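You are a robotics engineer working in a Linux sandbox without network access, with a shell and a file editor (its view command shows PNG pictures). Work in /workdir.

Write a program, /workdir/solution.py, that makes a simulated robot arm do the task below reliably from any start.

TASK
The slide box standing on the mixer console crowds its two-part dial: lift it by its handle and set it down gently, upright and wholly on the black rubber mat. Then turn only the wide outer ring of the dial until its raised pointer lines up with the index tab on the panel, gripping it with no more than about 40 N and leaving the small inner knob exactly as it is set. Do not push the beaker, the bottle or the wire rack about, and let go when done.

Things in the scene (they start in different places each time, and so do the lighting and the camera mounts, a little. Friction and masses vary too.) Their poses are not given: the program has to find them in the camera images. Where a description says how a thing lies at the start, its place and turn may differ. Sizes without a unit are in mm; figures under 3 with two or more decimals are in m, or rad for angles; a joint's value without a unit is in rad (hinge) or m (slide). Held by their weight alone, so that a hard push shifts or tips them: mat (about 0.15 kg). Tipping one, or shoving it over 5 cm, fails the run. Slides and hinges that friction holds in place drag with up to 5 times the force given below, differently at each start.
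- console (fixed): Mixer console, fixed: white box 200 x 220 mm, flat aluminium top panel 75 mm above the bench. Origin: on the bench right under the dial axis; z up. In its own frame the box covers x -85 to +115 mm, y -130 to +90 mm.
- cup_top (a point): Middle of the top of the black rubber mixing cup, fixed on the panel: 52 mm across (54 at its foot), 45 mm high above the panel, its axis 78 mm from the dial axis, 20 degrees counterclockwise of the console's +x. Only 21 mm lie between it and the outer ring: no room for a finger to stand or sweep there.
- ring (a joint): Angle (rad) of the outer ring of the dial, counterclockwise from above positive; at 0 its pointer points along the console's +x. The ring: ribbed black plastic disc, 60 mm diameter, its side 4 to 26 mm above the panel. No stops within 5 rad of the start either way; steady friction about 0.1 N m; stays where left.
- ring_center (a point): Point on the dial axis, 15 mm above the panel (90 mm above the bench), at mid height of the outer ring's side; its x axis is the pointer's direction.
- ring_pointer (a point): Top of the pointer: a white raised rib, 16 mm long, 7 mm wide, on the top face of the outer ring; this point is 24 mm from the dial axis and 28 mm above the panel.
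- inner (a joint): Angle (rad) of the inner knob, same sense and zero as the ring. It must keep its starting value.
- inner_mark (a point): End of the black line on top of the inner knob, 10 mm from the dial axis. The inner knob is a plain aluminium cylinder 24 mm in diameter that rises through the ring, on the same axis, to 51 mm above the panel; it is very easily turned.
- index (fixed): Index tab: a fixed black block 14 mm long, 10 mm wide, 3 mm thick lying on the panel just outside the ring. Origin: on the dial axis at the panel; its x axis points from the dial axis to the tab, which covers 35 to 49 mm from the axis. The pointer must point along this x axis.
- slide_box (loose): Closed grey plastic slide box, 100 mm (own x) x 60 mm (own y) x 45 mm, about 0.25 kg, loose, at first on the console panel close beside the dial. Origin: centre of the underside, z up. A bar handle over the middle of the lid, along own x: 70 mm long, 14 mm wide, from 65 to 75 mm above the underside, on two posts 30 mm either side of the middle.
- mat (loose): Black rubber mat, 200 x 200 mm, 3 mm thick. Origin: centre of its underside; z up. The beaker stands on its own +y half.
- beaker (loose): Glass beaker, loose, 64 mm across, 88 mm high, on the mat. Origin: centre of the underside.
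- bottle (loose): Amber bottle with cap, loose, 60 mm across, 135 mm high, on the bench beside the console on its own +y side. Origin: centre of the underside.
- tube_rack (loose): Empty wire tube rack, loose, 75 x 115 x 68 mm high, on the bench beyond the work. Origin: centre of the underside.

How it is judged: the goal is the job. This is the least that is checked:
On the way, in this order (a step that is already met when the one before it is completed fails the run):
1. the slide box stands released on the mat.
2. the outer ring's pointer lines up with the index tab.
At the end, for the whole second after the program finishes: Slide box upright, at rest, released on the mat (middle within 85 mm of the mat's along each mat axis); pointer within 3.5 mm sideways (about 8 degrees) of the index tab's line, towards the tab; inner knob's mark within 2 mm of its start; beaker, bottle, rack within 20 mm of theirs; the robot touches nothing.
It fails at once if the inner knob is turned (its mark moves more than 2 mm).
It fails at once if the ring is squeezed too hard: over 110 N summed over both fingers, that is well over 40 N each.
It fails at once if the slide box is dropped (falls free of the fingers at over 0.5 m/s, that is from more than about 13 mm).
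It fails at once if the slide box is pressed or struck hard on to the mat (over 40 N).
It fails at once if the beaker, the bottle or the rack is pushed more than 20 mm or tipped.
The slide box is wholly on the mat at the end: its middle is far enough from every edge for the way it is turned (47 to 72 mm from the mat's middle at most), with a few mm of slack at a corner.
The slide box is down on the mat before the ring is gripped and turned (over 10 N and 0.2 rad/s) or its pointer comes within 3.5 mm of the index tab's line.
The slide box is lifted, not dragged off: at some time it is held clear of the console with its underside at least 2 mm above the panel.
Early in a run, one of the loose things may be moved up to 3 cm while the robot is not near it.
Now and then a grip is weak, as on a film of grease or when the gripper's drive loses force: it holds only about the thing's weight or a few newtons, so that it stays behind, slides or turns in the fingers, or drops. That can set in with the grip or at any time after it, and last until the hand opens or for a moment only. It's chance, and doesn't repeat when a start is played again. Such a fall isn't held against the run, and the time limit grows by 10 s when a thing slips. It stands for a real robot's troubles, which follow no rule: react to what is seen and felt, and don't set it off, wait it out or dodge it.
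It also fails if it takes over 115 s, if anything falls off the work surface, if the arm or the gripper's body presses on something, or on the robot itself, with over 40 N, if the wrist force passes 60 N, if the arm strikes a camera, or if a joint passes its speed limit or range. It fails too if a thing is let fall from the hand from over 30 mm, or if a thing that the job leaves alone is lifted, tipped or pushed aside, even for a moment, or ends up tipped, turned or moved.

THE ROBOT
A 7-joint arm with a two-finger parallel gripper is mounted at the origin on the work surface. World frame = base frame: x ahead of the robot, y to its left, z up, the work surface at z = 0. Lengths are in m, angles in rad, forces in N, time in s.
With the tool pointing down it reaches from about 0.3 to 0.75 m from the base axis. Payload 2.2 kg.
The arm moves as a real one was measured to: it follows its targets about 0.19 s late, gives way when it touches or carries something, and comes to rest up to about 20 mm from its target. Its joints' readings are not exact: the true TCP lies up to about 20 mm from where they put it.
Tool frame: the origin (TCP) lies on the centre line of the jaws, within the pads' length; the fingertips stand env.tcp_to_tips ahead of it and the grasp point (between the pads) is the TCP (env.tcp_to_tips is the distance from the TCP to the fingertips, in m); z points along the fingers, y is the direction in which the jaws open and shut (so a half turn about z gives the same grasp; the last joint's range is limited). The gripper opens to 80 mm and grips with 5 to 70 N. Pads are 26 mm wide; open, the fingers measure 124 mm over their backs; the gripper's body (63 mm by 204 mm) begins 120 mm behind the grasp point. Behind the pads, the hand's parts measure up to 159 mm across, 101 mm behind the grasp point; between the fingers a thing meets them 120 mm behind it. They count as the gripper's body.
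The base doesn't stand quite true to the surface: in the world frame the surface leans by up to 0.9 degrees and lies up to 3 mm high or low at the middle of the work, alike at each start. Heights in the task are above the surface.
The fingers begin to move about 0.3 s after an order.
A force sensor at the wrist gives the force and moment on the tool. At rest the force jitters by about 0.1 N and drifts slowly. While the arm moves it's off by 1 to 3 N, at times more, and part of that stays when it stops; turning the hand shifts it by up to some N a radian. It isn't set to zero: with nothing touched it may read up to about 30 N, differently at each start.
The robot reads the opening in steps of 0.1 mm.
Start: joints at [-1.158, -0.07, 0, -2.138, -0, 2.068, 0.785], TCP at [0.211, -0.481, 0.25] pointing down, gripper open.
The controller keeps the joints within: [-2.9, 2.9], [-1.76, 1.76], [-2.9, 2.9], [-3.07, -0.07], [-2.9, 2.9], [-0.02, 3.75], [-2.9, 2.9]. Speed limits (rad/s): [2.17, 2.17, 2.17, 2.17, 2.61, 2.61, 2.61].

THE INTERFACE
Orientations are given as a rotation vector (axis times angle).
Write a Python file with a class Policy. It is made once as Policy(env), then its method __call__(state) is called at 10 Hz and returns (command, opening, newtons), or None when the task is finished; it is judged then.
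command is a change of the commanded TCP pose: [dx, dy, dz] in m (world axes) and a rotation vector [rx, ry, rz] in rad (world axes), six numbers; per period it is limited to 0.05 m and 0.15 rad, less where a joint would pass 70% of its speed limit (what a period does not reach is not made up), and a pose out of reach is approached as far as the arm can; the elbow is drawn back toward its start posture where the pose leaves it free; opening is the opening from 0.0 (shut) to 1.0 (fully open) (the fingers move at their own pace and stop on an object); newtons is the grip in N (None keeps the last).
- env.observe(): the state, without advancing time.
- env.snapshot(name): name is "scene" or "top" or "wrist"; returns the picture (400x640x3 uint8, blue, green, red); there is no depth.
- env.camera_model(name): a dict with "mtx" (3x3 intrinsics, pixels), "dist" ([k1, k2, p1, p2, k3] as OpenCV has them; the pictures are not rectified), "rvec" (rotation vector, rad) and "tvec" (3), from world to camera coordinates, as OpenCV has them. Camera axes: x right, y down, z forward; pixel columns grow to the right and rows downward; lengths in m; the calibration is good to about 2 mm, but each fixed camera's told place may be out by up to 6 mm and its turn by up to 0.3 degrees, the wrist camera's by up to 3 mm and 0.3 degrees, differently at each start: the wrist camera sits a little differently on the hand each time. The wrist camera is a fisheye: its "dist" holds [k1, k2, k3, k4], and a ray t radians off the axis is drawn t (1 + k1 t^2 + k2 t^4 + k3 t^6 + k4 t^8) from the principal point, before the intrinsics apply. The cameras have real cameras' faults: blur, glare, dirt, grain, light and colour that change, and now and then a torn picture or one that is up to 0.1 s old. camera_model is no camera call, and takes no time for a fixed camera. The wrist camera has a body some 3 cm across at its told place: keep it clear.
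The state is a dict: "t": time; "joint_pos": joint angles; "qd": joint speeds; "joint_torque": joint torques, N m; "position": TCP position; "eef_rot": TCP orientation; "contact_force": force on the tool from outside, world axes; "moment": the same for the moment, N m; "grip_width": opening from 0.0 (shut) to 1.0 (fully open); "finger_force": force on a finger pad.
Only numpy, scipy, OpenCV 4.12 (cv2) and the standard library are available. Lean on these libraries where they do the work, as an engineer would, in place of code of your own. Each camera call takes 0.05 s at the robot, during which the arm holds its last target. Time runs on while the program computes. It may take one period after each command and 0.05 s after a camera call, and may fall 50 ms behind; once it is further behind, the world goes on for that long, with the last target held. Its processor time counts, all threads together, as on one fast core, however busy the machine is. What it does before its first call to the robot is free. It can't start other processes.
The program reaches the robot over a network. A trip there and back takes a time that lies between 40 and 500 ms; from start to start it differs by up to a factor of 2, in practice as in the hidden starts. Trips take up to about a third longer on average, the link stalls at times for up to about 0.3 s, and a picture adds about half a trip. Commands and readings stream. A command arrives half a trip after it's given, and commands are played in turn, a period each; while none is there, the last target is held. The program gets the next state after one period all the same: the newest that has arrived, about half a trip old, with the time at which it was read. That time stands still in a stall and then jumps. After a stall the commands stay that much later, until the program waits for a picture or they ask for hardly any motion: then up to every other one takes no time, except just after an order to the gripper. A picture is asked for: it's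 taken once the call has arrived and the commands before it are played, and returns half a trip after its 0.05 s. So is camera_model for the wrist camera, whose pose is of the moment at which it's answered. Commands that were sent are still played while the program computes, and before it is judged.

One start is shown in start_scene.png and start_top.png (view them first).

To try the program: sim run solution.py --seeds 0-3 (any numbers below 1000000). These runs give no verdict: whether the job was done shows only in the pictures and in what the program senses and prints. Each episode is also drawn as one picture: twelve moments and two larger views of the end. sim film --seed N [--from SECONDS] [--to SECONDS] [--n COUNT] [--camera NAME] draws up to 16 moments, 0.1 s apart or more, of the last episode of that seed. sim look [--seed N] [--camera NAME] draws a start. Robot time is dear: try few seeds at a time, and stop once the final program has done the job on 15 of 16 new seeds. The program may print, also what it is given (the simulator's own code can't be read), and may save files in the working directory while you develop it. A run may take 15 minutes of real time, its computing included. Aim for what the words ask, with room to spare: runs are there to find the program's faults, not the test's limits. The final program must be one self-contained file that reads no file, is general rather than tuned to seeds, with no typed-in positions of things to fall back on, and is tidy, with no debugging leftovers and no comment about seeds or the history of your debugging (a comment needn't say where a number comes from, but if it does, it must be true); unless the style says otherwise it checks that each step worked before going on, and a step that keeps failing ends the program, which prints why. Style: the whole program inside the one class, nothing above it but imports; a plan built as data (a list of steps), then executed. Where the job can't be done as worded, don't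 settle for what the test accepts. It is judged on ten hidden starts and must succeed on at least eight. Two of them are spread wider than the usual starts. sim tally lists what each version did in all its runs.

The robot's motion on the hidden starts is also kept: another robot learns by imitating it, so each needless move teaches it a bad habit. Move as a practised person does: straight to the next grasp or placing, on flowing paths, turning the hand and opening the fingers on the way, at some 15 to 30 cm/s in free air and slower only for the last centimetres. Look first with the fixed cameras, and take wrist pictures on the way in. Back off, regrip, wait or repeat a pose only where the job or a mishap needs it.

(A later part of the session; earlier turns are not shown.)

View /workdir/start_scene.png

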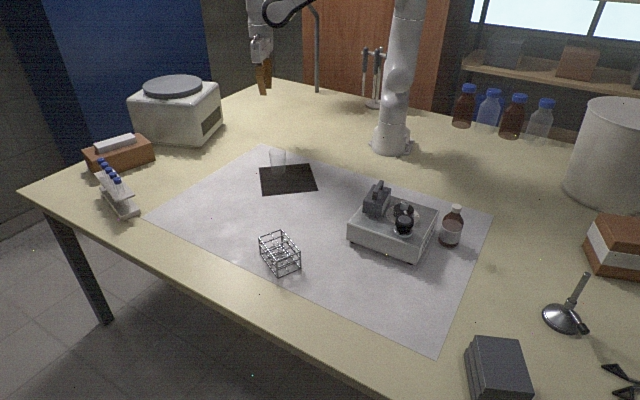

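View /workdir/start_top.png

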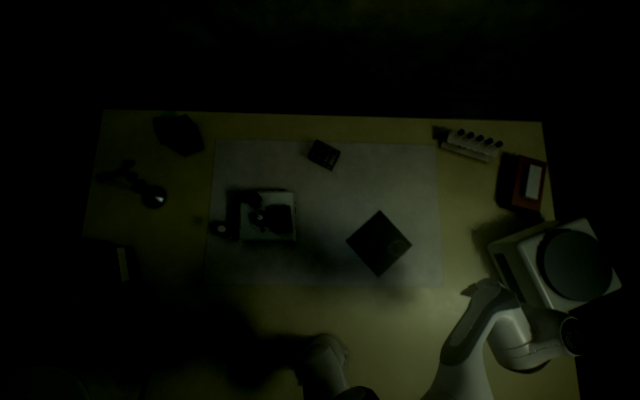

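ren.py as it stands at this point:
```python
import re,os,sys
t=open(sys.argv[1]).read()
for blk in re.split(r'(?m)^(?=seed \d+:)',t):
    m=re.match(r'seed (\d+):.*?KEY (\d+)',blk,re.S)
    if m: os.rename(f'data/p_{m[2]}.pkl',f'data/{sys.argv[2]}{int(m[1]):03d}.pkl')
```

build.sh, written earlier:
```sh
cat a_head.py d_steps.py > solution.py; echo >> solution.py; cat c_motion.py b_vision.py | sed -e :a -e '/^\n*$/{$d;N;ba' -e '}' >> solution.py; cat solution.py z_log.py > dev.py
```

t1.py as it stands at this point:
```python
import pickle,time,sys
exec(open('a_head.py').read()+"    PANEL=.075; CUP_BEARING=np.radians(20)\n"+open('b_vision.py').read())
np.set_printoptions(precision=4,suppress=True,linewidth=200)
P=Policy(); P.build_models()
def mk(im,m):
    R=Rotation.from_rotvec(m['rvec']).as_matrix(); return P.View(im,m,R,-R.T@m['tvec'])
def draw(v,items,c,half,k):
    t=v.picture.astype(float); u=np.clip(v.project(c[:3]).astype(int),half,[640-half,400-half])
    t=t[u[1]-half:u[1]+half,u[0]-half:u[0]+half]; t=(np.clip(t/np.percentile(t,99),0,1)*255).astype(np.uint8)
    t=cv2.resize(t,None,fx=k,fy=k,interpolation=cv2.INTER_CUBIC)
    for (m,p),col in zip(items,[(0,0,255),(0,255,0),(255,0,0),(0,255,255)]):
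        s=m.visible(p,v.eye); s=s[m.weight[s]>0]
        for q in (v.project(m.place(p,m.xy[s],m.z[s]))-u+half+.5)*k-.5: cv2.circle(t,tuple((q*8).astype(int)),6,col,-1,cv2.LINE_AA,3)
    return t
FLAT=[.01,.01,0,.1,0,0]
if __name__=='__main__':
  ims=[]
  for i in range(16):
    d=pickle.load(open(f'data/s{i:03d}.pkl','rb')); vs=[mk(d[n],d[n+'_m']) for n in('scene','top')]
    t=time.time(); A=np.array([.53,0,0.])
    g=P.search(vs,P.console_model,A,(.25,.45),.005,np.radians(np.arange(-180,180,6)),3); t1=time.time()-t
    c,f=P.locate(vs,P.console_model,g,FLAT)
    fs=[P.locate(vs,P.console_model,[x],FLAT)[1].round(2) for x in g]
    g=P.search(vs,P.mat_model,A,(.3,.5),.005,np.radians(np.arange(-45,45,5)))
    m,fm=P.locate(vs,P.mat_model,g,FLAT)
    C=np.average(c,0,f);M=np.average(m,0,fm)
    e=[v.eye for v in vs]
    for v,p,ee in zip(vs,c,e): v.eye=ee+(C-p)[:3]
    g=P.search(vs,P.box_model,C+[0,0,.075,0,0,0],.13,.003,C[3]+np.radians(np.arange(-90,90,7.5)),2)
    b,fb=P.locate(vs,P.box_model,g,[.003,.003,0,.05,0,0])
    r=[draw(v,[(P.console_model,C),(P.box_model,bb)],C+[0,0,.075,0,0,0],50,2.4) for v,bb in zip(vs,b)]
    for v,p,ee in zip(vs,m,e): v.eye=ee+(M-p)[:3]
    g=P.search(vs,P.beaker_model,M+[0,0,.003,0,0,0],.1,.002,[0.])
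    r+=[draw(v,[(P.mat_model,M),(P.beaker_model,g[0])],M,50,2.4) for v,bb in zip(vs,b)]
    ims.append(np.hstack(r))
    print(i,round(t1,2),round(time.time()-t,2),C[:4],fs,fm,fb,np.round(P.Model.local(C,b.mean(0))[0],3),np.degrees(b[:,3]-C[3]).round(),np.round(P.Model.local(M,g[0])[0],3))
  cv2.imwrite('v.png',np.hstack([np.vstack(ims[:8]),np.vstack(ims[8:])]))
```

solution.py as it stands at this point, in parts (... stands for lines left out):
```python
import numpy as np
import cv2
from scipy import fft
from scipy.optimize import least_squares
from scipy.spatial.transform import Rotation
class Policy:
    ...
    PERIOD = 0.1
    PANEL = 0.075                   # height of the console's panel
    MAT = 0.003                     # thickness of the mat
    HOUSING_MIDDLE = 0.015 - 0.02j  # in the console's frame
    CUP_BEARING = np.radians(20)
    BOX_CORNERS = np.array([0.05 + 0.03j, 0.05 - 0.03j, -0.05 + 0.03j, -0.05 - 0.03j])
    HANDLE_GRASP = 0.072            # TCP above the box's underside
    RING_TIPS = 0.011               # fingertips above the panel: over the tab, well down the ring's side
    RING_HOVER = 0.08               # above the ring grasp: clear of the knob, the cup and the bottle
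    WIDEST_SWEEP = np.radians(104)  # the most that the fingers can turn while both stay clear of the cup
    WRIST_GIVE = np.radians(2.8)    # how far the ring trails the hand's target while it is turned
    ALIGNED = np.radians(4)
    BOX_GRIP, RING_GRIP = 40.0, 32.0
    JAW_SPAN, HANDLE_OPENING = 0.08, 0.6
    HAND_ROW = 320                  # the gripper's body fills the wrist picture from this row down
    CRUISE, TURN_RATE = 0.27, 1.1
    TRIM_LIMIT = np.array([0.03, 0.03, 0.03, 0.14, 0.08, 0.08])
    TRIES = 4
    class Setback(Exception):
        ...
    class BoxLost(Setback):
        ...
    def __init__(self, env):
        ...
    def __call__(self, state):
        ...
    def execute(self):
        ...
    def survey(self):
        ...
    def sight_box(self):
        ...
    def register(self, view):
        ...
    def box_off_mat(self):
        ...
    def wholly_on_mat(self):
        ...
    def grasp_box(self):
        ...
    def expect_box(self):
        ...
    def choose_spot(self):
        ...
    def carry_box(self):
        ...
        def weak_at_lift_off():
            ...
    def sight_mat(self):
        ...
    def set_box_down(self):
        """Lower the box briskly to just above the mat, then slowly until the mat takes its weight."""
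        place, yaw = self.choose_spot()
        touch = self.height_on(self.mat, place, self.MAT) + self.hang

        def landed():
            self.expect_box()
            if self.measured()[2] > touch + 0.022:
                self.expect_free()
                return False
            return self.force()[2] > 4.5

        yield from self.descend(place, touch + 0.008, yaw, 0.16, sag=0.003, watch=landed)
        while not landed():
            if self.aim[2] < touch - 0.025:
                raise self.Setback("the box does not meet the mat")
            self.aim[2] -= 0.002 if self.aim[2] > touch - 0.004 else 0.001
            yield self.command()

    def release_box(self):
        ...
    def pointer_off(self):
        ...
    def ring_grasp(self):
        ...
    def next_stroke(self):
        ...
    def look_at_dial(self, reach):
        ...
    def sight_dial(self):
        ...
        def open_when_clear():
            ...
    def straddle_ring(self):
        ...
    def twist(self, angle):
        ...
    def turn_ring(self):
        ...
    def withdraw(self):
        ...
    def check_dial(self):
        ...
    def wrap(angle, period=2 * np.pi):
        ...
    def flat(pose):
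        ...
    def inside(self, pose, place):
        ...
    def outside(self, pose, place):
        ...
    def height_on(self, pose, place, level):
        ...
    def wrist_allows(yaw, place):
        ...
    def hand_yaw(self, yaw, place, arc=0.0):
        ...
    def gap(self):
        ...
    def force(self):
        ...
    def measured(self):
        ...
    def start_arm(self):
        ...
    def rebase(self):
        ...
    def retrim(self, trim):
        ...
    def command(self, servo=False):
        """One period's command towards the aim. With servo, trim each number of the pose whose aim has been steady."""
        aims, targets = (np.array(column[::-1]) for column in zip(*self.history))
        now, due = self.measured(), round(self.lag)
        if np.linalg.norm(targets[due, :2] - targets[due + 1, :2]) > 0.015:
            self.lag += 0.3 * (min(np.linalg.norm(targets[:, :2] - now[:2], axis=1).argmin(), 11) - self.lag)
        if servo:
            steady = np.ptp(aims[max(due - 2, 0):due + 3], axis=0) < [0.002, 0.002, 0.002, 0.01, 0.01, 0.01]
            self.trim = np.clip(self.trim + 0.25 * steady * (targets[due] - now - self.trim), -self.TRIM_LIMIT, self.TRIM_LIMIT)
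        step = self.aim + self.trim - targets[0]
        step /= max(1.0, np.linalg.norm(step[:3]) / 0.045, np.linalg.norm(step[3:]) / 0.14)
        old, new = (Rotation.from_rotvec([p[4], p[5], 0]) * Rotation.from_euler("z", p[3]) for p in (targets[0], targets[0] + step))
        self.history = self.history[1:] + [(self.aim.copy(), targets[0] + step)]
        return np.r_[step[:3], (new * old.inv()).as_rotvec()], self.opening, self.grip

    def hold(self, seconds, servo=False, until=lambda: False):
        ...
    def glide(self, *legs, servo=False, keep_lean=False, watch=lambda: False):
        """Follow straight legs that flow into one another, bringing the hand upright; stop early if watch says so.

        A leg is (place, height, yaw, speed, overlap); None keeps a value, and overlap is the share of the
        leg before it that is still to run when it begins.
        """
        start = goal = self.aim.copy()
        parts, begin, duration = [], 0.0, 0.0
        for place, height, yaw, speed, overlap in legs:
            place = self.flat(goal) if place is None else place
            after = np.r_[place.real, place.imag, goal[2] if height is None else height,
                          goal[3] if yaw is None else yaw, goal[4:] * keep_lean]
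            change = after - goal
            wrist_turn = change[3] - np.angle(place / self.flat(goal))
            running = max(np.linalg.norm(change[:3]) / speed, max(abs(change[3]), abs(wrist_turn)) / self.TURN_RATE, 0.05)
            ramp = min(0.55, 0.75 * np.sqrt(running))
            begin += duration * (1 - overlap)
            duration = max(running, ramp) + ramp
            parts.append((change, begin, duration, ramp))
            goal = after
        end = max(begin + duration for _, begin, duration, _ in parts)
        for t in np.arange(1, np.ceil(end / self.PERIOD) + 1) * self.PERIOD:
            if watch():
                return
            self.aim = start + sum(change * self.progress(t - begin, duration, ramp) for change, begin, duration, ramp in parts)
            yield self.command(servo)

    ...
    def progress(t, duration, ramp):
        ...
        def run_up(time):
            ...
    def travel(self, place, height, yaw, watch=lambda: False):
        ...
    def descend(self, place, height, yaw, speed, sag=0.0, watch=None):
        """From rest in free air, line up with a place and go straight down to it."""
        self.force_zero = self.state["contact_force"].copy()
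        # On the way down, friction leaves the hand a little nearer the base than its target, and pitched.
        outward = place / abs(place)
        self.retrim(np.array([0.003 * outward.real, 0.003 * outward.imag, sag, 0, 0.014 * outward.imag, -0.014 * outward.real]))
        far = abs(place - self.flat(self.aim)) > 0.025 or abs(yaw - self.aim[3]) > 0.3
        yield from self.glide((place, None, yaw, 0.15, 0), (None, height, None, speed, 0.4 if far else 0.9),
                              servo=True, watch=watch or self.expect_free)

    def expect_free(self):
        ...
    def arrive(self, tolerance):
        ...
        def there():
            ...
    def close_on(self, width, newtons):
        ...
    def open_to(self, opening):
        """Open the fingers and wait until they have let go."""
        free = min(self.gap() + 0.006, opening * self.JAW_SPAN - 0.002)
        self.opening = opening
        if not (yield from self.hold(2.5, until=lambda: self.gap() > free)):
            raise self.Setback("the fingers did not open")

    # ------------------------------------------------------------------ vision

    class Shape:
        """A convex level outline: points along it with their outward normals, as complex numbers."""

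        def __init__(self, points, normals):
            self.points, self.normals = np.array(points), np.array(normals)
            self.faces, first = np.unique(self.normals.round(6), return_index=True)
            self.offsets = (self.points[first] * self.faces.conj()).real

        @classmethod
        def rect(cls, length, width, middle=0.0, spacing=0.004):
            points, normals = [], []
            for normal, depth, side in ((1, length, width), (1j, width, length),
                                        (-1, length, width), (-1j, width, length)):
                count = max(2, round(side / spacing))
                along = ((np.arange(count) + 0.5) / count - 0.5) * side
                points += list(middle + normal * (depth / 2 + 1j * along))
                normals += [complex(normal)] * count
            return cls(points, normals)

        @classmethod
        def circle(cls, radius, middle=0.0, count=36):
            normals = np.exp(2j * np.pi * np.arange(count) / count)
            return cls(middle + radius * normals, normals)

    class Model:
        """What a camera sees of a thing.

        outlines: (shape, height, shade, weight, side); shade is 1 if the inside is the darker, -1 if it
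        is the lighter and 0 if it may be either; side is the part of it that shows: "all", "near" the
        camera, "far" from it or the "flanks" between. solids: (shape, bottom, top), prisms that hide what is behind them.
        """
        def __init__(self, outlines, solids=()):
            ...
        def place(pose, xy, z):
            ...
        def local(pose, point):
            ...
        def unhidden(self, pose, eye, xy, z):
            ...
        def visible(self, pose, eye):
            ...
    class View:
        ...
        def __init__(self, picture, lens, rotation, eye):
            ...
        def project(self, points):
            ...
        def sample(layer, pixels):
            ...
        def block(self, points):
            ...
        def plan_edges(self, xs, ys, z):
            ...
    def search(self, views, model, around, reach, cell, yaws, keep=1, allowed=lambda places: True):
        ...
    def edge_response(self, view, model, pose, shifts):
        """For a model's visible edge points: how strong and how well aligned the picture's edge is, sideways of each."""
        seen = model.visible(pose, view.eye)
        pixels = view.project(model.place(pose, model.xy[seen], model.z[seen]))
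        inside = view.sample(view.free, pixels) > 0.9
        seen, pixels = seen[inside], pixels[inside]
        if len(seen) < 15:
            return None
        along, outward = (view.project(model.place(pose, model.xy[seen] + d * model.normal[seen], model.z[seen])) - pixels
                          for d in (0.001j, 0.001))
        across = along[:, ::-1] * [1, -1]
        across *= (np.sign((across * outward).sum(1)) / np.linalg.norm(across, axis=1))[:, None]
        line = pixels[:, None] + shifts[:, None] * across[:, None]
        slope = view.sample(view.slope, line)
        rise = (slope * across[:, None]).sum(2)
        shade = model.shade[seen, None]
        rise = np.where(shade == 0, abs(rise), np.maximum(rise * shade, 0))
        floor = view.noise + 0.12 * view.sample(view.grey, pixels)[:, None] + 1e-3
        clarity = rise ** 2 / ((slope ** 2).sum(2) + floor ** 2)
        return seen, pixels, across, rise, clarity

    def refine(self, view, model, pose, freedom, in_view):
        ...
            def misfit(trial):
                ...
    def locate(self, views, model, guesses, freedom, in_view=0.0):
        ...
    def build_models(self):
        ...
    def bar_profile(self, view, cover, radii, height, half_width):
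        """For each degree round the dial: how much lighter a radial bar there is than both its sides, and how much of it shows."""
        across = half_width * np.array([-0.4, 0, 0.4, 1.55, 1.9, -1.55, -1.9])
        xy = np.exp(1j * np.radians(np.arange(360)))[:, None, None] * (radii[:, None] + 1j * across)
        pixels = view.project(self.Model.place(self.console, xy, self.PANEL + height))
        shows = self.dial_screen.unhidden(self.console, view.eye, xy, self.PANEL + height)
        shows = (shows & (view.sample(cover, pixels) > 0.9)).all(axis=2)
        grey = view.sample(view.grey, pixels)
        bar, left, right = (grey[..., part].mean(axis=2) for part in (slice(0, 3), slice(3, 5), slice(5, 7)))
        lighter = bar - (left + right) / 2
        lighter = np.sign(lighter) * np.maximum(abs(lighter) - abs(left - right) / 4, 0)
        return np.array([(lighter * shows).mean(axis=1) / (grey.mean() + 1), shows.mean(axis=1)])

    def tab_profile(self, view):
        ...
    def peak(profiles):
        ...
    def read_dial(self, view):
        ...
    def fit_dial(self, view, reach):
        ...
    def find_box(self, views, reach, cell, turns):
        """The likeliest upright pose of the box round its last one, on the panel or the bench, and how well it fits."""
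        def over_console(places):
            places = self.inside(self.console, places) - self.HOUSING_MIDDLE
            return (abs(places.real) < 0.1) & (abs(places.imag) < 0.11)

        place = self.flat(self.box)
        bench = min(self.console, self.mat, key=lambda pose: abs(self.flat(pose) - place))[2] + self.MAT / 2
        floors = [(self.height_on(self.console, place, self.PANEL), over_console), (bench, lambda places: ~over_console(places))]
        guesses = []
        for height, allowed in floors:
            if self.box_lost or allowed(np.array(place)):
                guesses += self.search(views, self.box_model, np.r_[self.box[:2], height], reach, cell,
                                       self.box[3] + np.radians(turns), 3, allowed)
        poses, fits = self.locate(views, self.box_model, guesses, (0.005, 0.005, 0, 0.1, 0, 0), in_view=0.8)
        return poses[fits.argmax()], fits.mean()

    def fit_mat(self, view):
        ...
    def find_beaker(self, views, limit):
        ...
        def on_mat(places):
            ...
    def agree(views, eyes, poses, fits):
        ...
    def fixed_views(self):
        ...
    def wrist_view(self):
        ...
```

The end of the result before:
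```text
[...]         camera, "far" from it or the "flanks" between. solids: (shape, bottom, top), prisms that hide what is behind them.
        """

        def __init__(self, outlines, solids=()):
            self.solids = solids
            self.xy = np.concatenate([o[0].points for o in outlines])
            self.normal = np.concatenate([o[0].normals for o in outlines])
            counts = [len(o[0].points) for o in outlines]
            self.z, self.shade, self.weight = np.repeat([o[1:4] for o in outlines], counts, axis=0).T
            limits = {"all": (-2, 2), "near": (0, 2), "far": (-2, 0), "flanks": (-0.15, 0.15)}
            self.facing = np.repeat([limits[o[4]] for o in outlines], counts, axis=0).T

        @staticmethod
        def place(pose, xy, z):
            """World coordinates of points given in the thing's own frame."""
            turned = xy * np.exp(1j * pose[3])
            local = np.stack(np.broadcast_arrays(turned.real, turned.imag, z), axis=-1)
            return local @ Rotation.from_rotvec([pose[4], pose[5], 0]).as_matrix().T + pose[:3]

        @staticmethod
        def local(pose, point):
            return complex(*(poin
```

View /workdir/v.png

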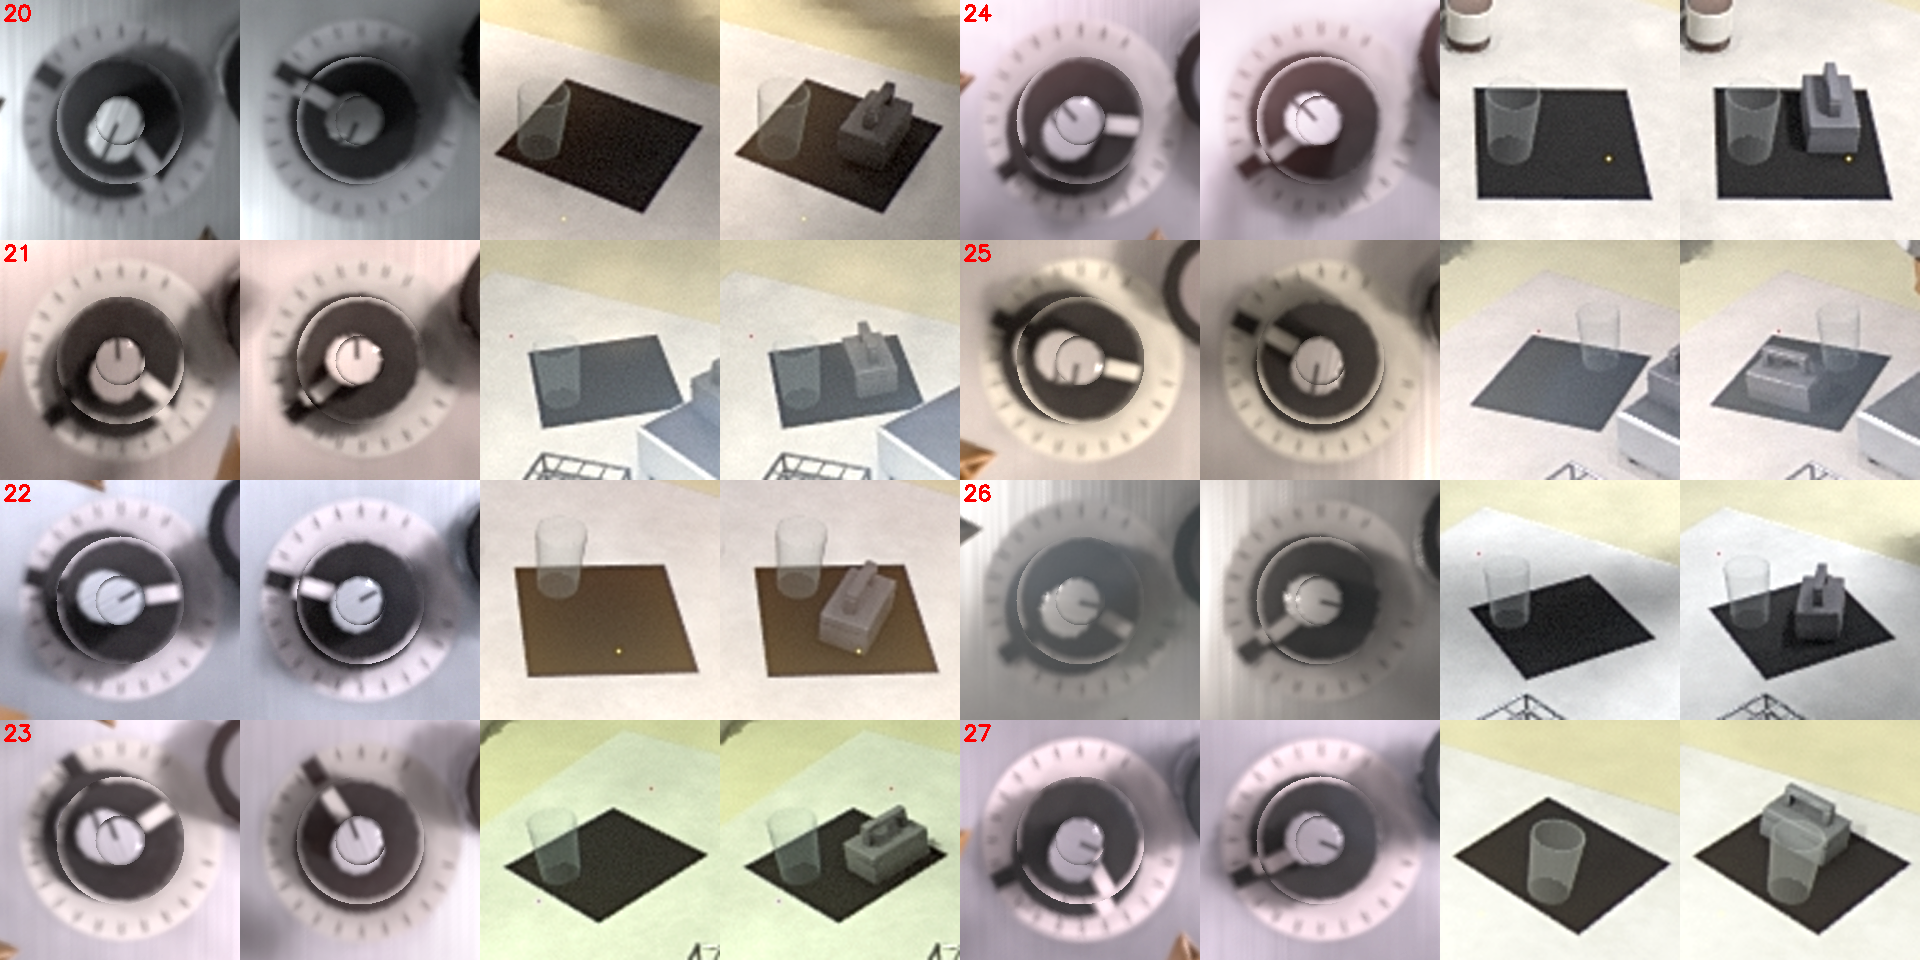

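```bash
cd /workdir; python3 - <<'E'
def sub(f,*pairs):
    s=open(f).read()
    for a,b in pairs:
        assert a in s,(f,a); s=s.replace(a,b)
    open(f,'w').write(s)
sub('a_head.py',("np.radians(104)  # the most that the fingers can turn while both stay clear of the cup","np.radians(100)  # one stroke of the ring, with both fingers well clear of the cup"))
sub('d_steps.py',("touch + 0.008, yaw","touch + 0.01, yaw"))
sub('c_motion.py',
("""        old, new = (Rotation.from_rotvec([p[4], p[5], 0]) * Rotation.from_euler("z", p[3]) for p in (targets[0], targets[0] + step))
        self.history = self.history[1:] + [(self.aim.copy(), targets[0] + step)]
""","""        target = targets[0] + step
        old, new = (Rotation.from_rotvec([*p[4:], 0]) * Rotation.from_euler("z", p[3]) for p in (targets[0], target))
        self.history = self.history[1:] + [(self.aim.copy(), target)]
"""),
("""            self.trim = np.clip(self.trim + 0.25 * steady * (targets[due] - now - self.trim), -self.TRIM_LIMIT, self.TRIM_LIMIT)
""","""            trim = self.trim + 0.25 * steady * (targets[due] - now - self.trim)
            self.trim = np.clip(trim, -self.TRIM_LIMIT, self.TRIM_LIMIT)
"""),
("""            self.aim = start + sum(change * self.progress(t - begin, duration, ramp) for change, begin, duration, ramp in parts)
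""","""            self.aim = start + sum(change * self.progress(t - begin, *timing) for change, begin, *timing in parts)
"""),
("""        self.retrim(np.array([0.003 * outward.real, 0.003 * outward.imag, sag, 0, 0.014 * outward.imag, -0.014 * outward.real]))
""","""        shift, lean = 0.003 * outward, -0.014j * outward
        self.retrim(np.array([shift.real, shift.imag, sag, 0, lean.real, lean.imag]))
"""))
sub('b_vision.py',('''"flanks" between. solids: (shape, bottom, top), prisms''','''"flanks" between.
        solids: (shape, bottom, top), prisms'''),
('''"""For each degree round the dial: how much lighter a radial bar there is than both its sides, and how much of it shows."""''','''"""For each degree round the dial: how much lighter a radial bar is than its sides, and how much of it shows."""'''),
('''"""For a model's visible edge points: how strong and how well aligned the picture's edge is, sideways of each."""''','''"""Sideways of each visible edge point of a model: how strong and how well aligned the picture's edge is."""'''),
("""        floors = [(self.height_on(self.console, place, self.PANEL), over_console), (bench, lambda places: ~over_console(places))]
""","""        floors = [(self.height_on(self.console, place, self.PANEL), over_console),
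                  (bench, lambda places: ~over_console(places))]
"""))
E
sh build.sh; awk 'length>125' solution.py; tail -c +29000 solution.py
cat dev.py - > drop.py <<'E'

class Policy(Policy):
    _k=0;_weak=False
    def twist(s,a):
        s._k+=1; s._weak=s._k==2
        yield from super().twist(a)
        s._weak=False
    def __call__(s,st):
        c=super().__call__(st)
        return (c[0],1.0 if s._weak and s.turn_left and abs(s.aim[3]-s.console[3]-.35)<.3 or getattr(s,'_o',0) and s._weak and 1.0 else c[1],c[2]) if c and (setattr(s,'_o',getattr(s,'_o',0) or s._weak and abs(s.aim[3]-s.console[3]-.35)<.3) or True) else c
E
cat dev.py - > drop.py <<'E'

class Policy(Policy):
    _k=0
    def twist(s,a):
        s._k+=1
        if s._k==2:
            yield from super().twist(a*.8); s.turn_left-=a*.2
        else: yield from super().twist(a)
E
sim run drop.py --seeds 20 | tee log.txt; python3 ren.py log.txt r; python3 st.py 20
```

```text
t):
            return complex(*(point[:2] - pose[:2])) * np.exp(-1j * pose[3]), point[2] - pose[2]

        def unhidden(self, pose, eye, xy, z):
            """Whether the sight lines from these points to the eye miss all the solids."""
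            eye_xy, eye_z = self.local(pose, eye)
            clear = np.ones(xy.shape, bool)
            for shape, bottom, top in self.solids:
                start = (xy[..., None] * shape.faces.conj()).real - shape.offsets + 0.0005
                rate = ((eye_xy - xy)[..., None] * shape.faces.conj()).real
                cross = -start / np.where(rate == 0, 1e-12, rate)
                enter = np.maximum(np.where(rate < 0, cross, 0).max(-1), (bottom - z) / (eye_z - z))
                leave = np.minimum(np.where(rate >= 0, cross, 1).min(-1), (top - 0.0005 - z) / (eye_z - z))
                clear &= enter >= leave
            return clear

        def visible(self, pose, eye):
            facing = np.cos(np.angle((self.local(pose, eye)[0] - self.xy) / self.normal))
            shown = np.flatnonzero((facing >= self.facing[0]) & (facing <= self.facing[1]))
            return shown[self.unhidden(pose, eye, self.xy[shown], self.z[shown])]

    class View:
        """One picture with its camera's pose and lens."""

        def __init__(self, picture, lens, rotation, eye):
            self.picture, self.lens, self.rotation, self.eye = picture, lens, rotation, eye
            grey = cv2.medianBlur(cv2.cvtColor(picture, cv2.COLOR_BGR2GRAY), 3) * 0.5 + picture.mean(axis=2) * 0.5
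            self.grey = cv2.GaussianBlur(grey.astype(np.float32), (0, 0), 0.6)
            self.slope = np.dstack([cv2.Sobel(self.grey, -1, 1, 0), cv2.Sobel(self.grey, -1, 0, 1)])
            self.noise = 2 * np.median(np.linalg.norm(self.slope[::4, ::4], axis=2))
            self.uncovered = np.ones(self.grey.shape, np.float32)
            self.free = self.uncovered.copy()

        def project(self, points):
            x, y, z = np.moveaxis((points - self.eye) @ self.rotation.T, -1, 0)
            k, matrix = self.lens["dist"], self.lens["mtx"]
            if len(k) == 4:
                off_axis = np.hypot(x, y) + 1e-12
                t = np.arctan2(off_axis, z)
                scale = t * np.polyval([*k[::-1], 1], t * t) / off_axis
                u, v = x * scale, y * scale
            else:
                x, y = x / z, y / z
                r2 = x * x + y * y
                scale = np.polyval([k[4], k[1], k[0], 1], r2)
                u = x * scale + 2 * k[2] * x * y + k[3] * (r2 + 2 * x * x)
                v = y * scale + 2 * k[3] * x * y + k[2] * (r2 + 2 * y * y)
            return np.stack([u * matrix[0, 0] + matrix[0, 2], v * matrix[1, 1] + matrix[1, 2]], axis=-1)

        @staticmethod
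        def sample(layer, pixels):
            grid = pixels.reshape(len(pixels), -1, 2).astype(np.float32)
            return cv2.remap(layer, grid, None, cv2.INTER_LINEAR).reshape(pixels.shape[:-1] + layer.shape[2:])

        def block(self, points):
            """Mark the hull of these points as covered; edges are sought only in what is free of it by a margin."""
            hull = cv2.convexHull(self.project(points).round().astype(np.int32))
            cv2.fillConvexPoly(self.uncovered, hull, 0)
            self.free = cv2.erode(self.uncovered, cv2.getStructuringElement(cv2.MORPH_ELLIPSE, (9, 9)))

        def plan_edges(self, xs, ys, z):
            """Edge directions in the level plane at height z, as complex numbers of length 0 to 1."""
            pixels = self.project(np.stack(np.broadcast_arrays(xs[:, None], ys, z), axis=-1))
            grey = self.sample(self.grey, pixels)
            slope = cv2.Sobel(grey, -1, 0, 1) + 1j * cv2.Sobel(grey, -1, 1, 0)
            floor = 2 * np.median(abs(slope)) + 0.12 * cv2.blur(grey, (9, 9)) + 1e-3
            return slope / np.hypot(abs(slope), floor) * cv2.erode(self.sample(self.free, pixels), None)

    def search(self, views, model, around, reach, cell, yaws, keep=1, allowed=lambda places: True):
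        """The best poses of a model at the height of `around` and within `reach` of it, by correlation."""
        reach = np.ceil(np.broadcast_to(reach, 2) / cell).astype(int)
        size = [fft.next_fast_len(2 * (r + int(abs(model.xy).max() / cell) + 2)) for r in reach]
        xs, ys = (c + cell * (np.arange(n) - n // 2) for c, n in zip(around, size))
        order = np.where(model.shade == 0, 2, 1)
        layers = sorted(set(zip(model.z, order)))
        spectra = [[fft.fft2(v.plan_edges(xs, ys, around[2] + z) ** int(n)) for z, n in layers] for v in views]
        window = tuple(slice(n // 2 - r, n // 2 + r + 1) for n, r in zip(size, reach))
        scores = []
        for yaw in yaws:
            at = model.xy * np.exp(1j * yaw) / cell
            rows, columns = np.rint(at.real).astype(int), np.rint(at.imag).astype(int)
            value = (model.normal * np.exp(1j * yaw)) ** order * np.where(order == 1, model.shade, 1) * model.weight
            total = 0
            for view, spectrum in zip(views, spectra):
                seen = model.visible(np.r_[around[:3], yaw, 0, 0], view.eye)
                for (z, n), layer in zip(layers, spectrum):
                    i = seen[(model.z[seen] == z) & (order[seen] == n)]
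                    if len(i):
                        kernel = np.zeros(size, np.complex64)
                        np.add.at(kernel, (rows[i], columns[i]), value[i] / model.weight[seen].sum())
                        total = total + layer * fft.fft2(kernel).conj()
            scores.append(cv2.GaussianBlur(fft.ifft2(total).real, (0, 0), 0.7)[window])
        xs, ys = xs[window[0]], ys[window[1]]
        scores, poses = np.where(allowed(xs[:, None] + 1j * ys), scores, -1), []
        for _ in range(keep):
            k, i, j = np.unravel_index(scores.argmax(), scores.shape)
            if scores[k, i, j] == -1:
                break
            poses.append(np.array([xs[i], ys[j], around[2], yaws[k], 0, 0]))
            scores[max(k - 2, 0):k + 3, max(i - 2, 0):i + 3, max(j - 2, 0):j + 3] = -1
        return poses

    def edge_response(self, view, model, pose, shifts):
        """Sideways of each visible edge point of a model: how strong and how well aligned the picture's edge is."""
        seen = model.visible(pose, view.eye)
        pixels = view.project(model.place(pose, model.xy[seen], model.z[seen]))
        inside = view.sample(view.free, pixels) > 0.9
        seen, pixels = seen[inside], pixels[inside]
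        if len(seen) < 15:
            return None
        along, outward = (view.project(model.place(pose, model.xy[seen] + d * model.normal[seen], model.z[seen])) - pixels
                          for d in (0.001j, 0.001))
        across = along[:, ::-1] * [1, -1]
        across *= (np.sign((across * outward).sum(1)) / np.linalg.norm(across, axis=1))[:, None]
        line = pixels[:, None] + shifts[:, None] * across[:, None]
        slope = view.sample(view.slope, line)
        rise = (slope * across[:, None]).sum(2)
        shade = model.shade[seen, None]
        rise = np.where(shade == 0, abs(rise), np.maximum(rise * shade, 0))
        floor = view.noise + 0.12 * view.sample(view.grey, pixels)[:, None] + 1e-3
        clarity = rise ** 2 / ((slope ** 2).sum(2) + floor ** 2)
        return seen, pixels, across, rise, clarity

    def refine(self, view, model, pose, freedom, in_view):
        """Fit a model's edges to the picture's. Returns the pose and how well it fits, from 0 to 1.

        freedom: how far each of the pose's six numbers is expected to be off; 0 holds it.
        in_view: the share of the edges that must be in view for the fit to count in full.
        """
        start, step = pose, np.zeros(6)
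        for span in (4, 2.5, 1.5):
            shifts = np.arange(-span, span + 0.01, 0.25)
            response = self.edge_response(view, model, pose, shifts)
            if response is None:
                return start, 0.0
            seen, pixels, across, rise, clarity = response
            best = (rise * np.exp(-0.5 * (shifts / (1.5 * span)) ** 2)).argmax(1)
            weight = np.sqrt(model.weight[seen]) * clarity[np.arange(len(seen)), best] * (abs(shifts[best]) < span)
            found = pixels + shifts[best, None] * across

            def misfit(trial):
                drawn = view.project(model.place(start + trial * freedom, model.xy[seen], model.z[seen]))
                miss = ((drawn - found) * across).sum(1)
                return np.r_[weight * np.arcsinh(2 * miss), trial]

            step = least_squares(misfit, step, method="lm", ftol=1e-3).x
            pose = start + step * freedom
        response = self.edge_response(view, model, pose, np.array([-0.5, 0.0, 0.5]))
        if response is None:
            return start, 0.0
        weight, clarity = model.weight[response[0]], response[4].max(1)
        return pose, weight @ clarity / max(weight.sum(), in_view * model.weight[model.visible(pose, view.eye)].sum())

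    def locate(self, views, model, guesses, freedom, in_view=0.0):
        """The guess that fits best once refined: its pose and its fit in each view."""
        trials = [[self.refine(view, model, guess, np.array(freedom), in_view) for view in views] for guess in guesses]
        poses, fits = zip(*max(trials, key=lambda trial: sum(fit for _, fit in trial)))
        return np.array(poses), np.array(fits)

    def build_models(self):
        rect, circle = self.Shape.rect, self.Shape.circle
        panel, cup = self.PANEL, 0.078 * np.exp(1j * self.CUP_BEARING)
        housing = rect(0.2, 0.22, self.HOUSING_MIDDLE, 0.006)
        ring, knob, cup_wall = circle(0.03), circle(0.012, count=20), circle(0.026, cup)
        dial = [(circle(0.0505), panel, 0, 0.7, "all"), (knob, panel + 0.051, 0, 1, "all"),
                (ring, panel + 0.026, 1, 1.5, "far"), (ring, panel + 0.004, 1, 0.5, "near"),
                (cup_wall, panel + 0.045, 1, 1.5, "far"), (circle(0.0188, cup), panel + 0.045, -1, 1, "all")]
        solids = [(housing, 0.008, panel), (ring, panel + 0.004, panel + 0.026),
                  (knob, panel, panel + 0.051), (cup_wall, panel, panel + 0.045)]
        self.dial_model = self.Model(dial, solids)
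        # The ring and the knob, a little enlarged for the blur of their edges.
        self.dial_screen = self.Model(dial, [(circle(0.031, count=24), panel, panel + 0.026),
                                             (circle(0.0145, count=16), panel, panel + 0.052)])
        self.console_model = self.Model(dial + [(housing, panel, 0, 0.6, "all"), (housing, 0.008, 0, 0.6, "near")], solids)
        body, handle = rect(0.1, 0.06), rect(0.07, 0.014, spacing=0.003)
        self.box_model = self.Model(
            [(body, 0.0, 0, 0.7, "near"), (body, 0.045, 0, 1, "all"), (handle, 0.075, 0, 1, "all")],
            [(body, 0.0, 0.045), (handle, 0.065, 0.075)])
        self.mat_model = self.Model([(rect(0.2, 0.2, spacing=0.005), self.MAT, 1, 1, "all")])
        glass = circle(0.031, count=48)
        self.beaker_model = self.Model([(glass, 0.091, 0, 1, "all"), (glass, 0.004, -1, 1.5, "near")]
                                       + [(glass, z, -1, 2, "flanks") for z in (0.02, 0.04, 0.06)])

    def bar_profile(self, view, cover, radii, height, half_width):
        """For each degree round the dial: how much lighter a radial bar is than its sides, and how much of it shows."""
        across = half_width * np.array([-0.4, 0, 0.4, 1.55, 1.9, -1.55, -1.9])
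        xy = np.exp(1j * np.radians(np.arange(360)))[:, None, None] * (radii[:, None] + 1j * across)
        pixels = view.project(self.Model.place(self.console, xy, self.PANEL + height))
        shows = self.dial_screen.unhidden(self.console, view.eye, xy, self.PANEL + height)
        shows = (shows & (view.sample(cover, pixels) > 0.9)).all(axis=2)
        grey = view.sample(view.grey, pixels)
        bar, left, right = (grey[..., part].mean(axis=2) for part in (slice(0, 3), slice(3, 5), slice(5, 7)))
        lighter = bar - (left + right) / 2
        lighter = np.sign(lighter) * np.maximum(abs(lighter) - abs(left - right) / 4, 0)
        return np.array([(lighter * shows).mean(axis=1) / (grey.mean() + 1), shows.mean(axis=1)])

    def tab_profile(self, view):
        return self.bar_profile(view, view.free, np.linspace(0.037, 0.047, 7), 0.003, 0.005) * [[-1], [1]]

    @staticmethod
    def peak(profiles):
        """The angle at which pooled bar profiles peak, and whether that is in full view and stands out."""
        lighter, shows = np.sum(profiles, axis=0)
        contrast = lighter / np.maximum(shows, 0.3)
        top = contrast.argmax()
        offset = (np.arange(360) - top + 180) % 360 - 180
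        weight = np.maximum(contrast - 0.5 * contrast[top], 0) * (abs(offset) <= 15)
        clear = shows[abs(offset) <= 8].min() > 0.25 and contrast[top] > max(0.1, 2.5 * contrast[abs(offset) > 25].max())
        return np.radians(top + (offset * weight).sum() / (weight.sum() + 1e-9)), clear

    def read_dial(self, view):
        """The turn that would bring the pointer to the index tab, and whether both were plain to see."""
        self.tab_profiles.append(self.tab_profile(view))
        self.pointer_profiles.append(self.bar_profile(view, view.uncovered, np.linspace(0.018, 0.0275, 9), 0.028, 0.0035))
        (tab, tab_clear), (pointer, pointer_clear) = self.peak(self.tab_profiles), self.peak(self.pointer_profiles)
        return self.wrap(tab - pointer), tab_clear and pointer_clear

    def fit_dial(self, view, reach):
        """Update the console's pose from a wrist picture; False if the dial is not recognised."""
        guesses = [self.console]
        for rise in (-0.012, 0.0, 0.012) if reach > 0.02 else (0.0,):
            guesses += self.search([view], self.dial_model, self.console[:3] + [0, 0, rise], reach, 0.002,
                                   self.console[3] + np.radians([-3, 0, 3]))
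        (pose,), (fit,) = self.locate([view], self.dial_model, guesses, (0.01, 0.01, 0.01, 0.02, 0.018, 0.018))
        if fit > 0.6:
            self.console = pose
        return fit > 0.6

    def find_box(self, views, reach, cell, turns):
        """The likeliest upright pose of the box round its last one, on the panel or the bench, and how well it fits."""
        def over_console(places):
            places = self.inside(self.console, places) - self.HOUSING_MIDDLE
            return (abs(places.real) < 0.1) & (abs(places.imag) < 0.11)

        place = self.flat(self.box)
        bench = min(self.console, self.mat, key=lambda pose: abs(self.flat(pose) - place))[2] + self.MAT / 2
        floors = [(self.height_on(self.console, place, self.PANEL), over_console),
                  (bench, lambda places: ~over_console(places))]
        guesses = []
        for height, allowed in floors:
            if self.box_lost or allowed(np.array(place)):
                guesses += self.search(views, self.box_model, np.r_[self.box[:2], height], reach, cell,
                                       self.box[3] + np.radians(turns), 3, allowed)
        poses, fits = self.locate(views, self.box_model, guesses, (0.005, 0.005, 0, 0.1, 0, 0), in_view=0.8)
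        return poses[fits.argmax()], fits.mean()

    def fit_mat(self, view):
        """Update the mat's pose, and the beaker's place if it shows, from a wrist picture; False if no mat is seen."""
        guesses = self.search([view], self.mat_model, self.mat[:3], 0.055, 0.004,
                              self.mat[3] + np.radians(np.arange(-12, 13, 4)), 2)
        (pose,), (fit,) = self.locate([view], self.mat_model, guesses, (0.01, 0.01, 0.01, 0.1, 0.008, 0.008))
        if fit < 0.7:
            return False
        self.mat = pose
        beaker, fit = self.find_beaker([view], 0.09)
        if fit > 0.45:
            self.beaker = beaker
        return True

    def find_beaker(self, views, limit):
        """The beaker's likeliest place in the mat's frame, up to `limit` along either axis, and how well it fits there."""
        def on_mat(places):
            places = self.inside(self.mat, places)
            return np.maximum(abs(places.real), abs(places.imag)) < limit

        guesses = self.search(views, self.beaker_model, self.mat[:3], 1.42 * limit, 0.002, [0.0], 3, on_mat)
        poses, fits = self.locate(views, self.beaker_model, guesses, (0.002, 0.002, 0, 0, 0, 0), in_view=0.5)
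        return self.inside(self.mat, self.flat(poses[fits.argmax()])), fits.max()

    @staticmethod
    def agree(views, eyes, poses, fits):
        """The mean of a thing's poses as the fixed cameras see it; the views are shifted to agree on it."""
        pose = np.average(poses, axis=0, weights=fits + 1e-6)
        for view, eye, seen in zip(views, eyes, poses):
            view.eye = eye + (pose - seen)[:3]
        return pose

    def fixed_views(self):
        views = []
        for name in ("scene", "top"):
            lens = self.env.camera_model(name)
            rotation = Rotation.from_rotvec(lens["rvec"]).as_matrix()
            views.append(self.View(self.env.snapshot(name), lens, rotation, -rotation.T @ lens["tvec"]))
        return views

    def wrist_view(self):
        """A wrist picture with the hand's own parts left out. The arm should be nearly at rest."""
        picture = self.env.snapshot("wrist")
        self.state = self.env.observe()
        position, turn = self.state["position"], Rotation.from_rotvec(self.state["eef_rot"]).as_matrix()
        view = self.View(picture, self.wrist_lens, self.wrist_turn @ turn.T, position + turn @ self.wrist_offset)
        view.uncovered[self.HAND_ROW:] = 0
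        # A finger: half width, distance behind the pad's face, distance ahead of the TCP
        finger = np.array([(0.008, 0, 0.019), (0.013, 0, -0.02), (0.013, 0.017, -0.02),
                           (0.015, 0.03, -0.06), (0.016, 0.04, -0.101), (0.016, 0, -0.101)]) + [0, self.gap() / 2, 0]
        for side in (1, -1):
            view.block(np.r_[finger * [1, side, 1], finger * [-1, side, 1]] @ turn.T + position)
        self.rebase()
        return view
seed 20: ran (52.13 s, 1.27 s of it while the program computed)
  peaks (forces smoothed over 0.04 s; joint_speed as a share of its limit): {'wrist_N': 8.89, 'joint_speed': 0.44}
  printed:
    31.8 s, check dial: the pointer is 18 degrees off the tab
    Done after 50.0 s.
    KEY 1799219843429
seed 20 drawn, picture: /workdir/pics/film_56_20.png
1 run
 20 T50 lag4.0 grasp[ 3.5 -0.5  0.5]F-0 hang72/70 touch+2.6 edge28 bk50 dbk13 ringtop[ 1.2 -1.6] closeF[3, 3, 4, 2, 2] Mz0.59 tips[11, 10, 11, 10, 10] dial-157.7 -157.5 -77.4 -91.8? -18.1 -81.3 78.8 0.1 1.7 | m0.98 c0.74 b0.76 b0.66 d0.89 m0.97 b0.81 b0.74 b0.73 m0.99 b0.79 b0.75 d0.86 d0.85 d0.85 d0.87 d0.84 d0.85 d0.86 d0.89
```

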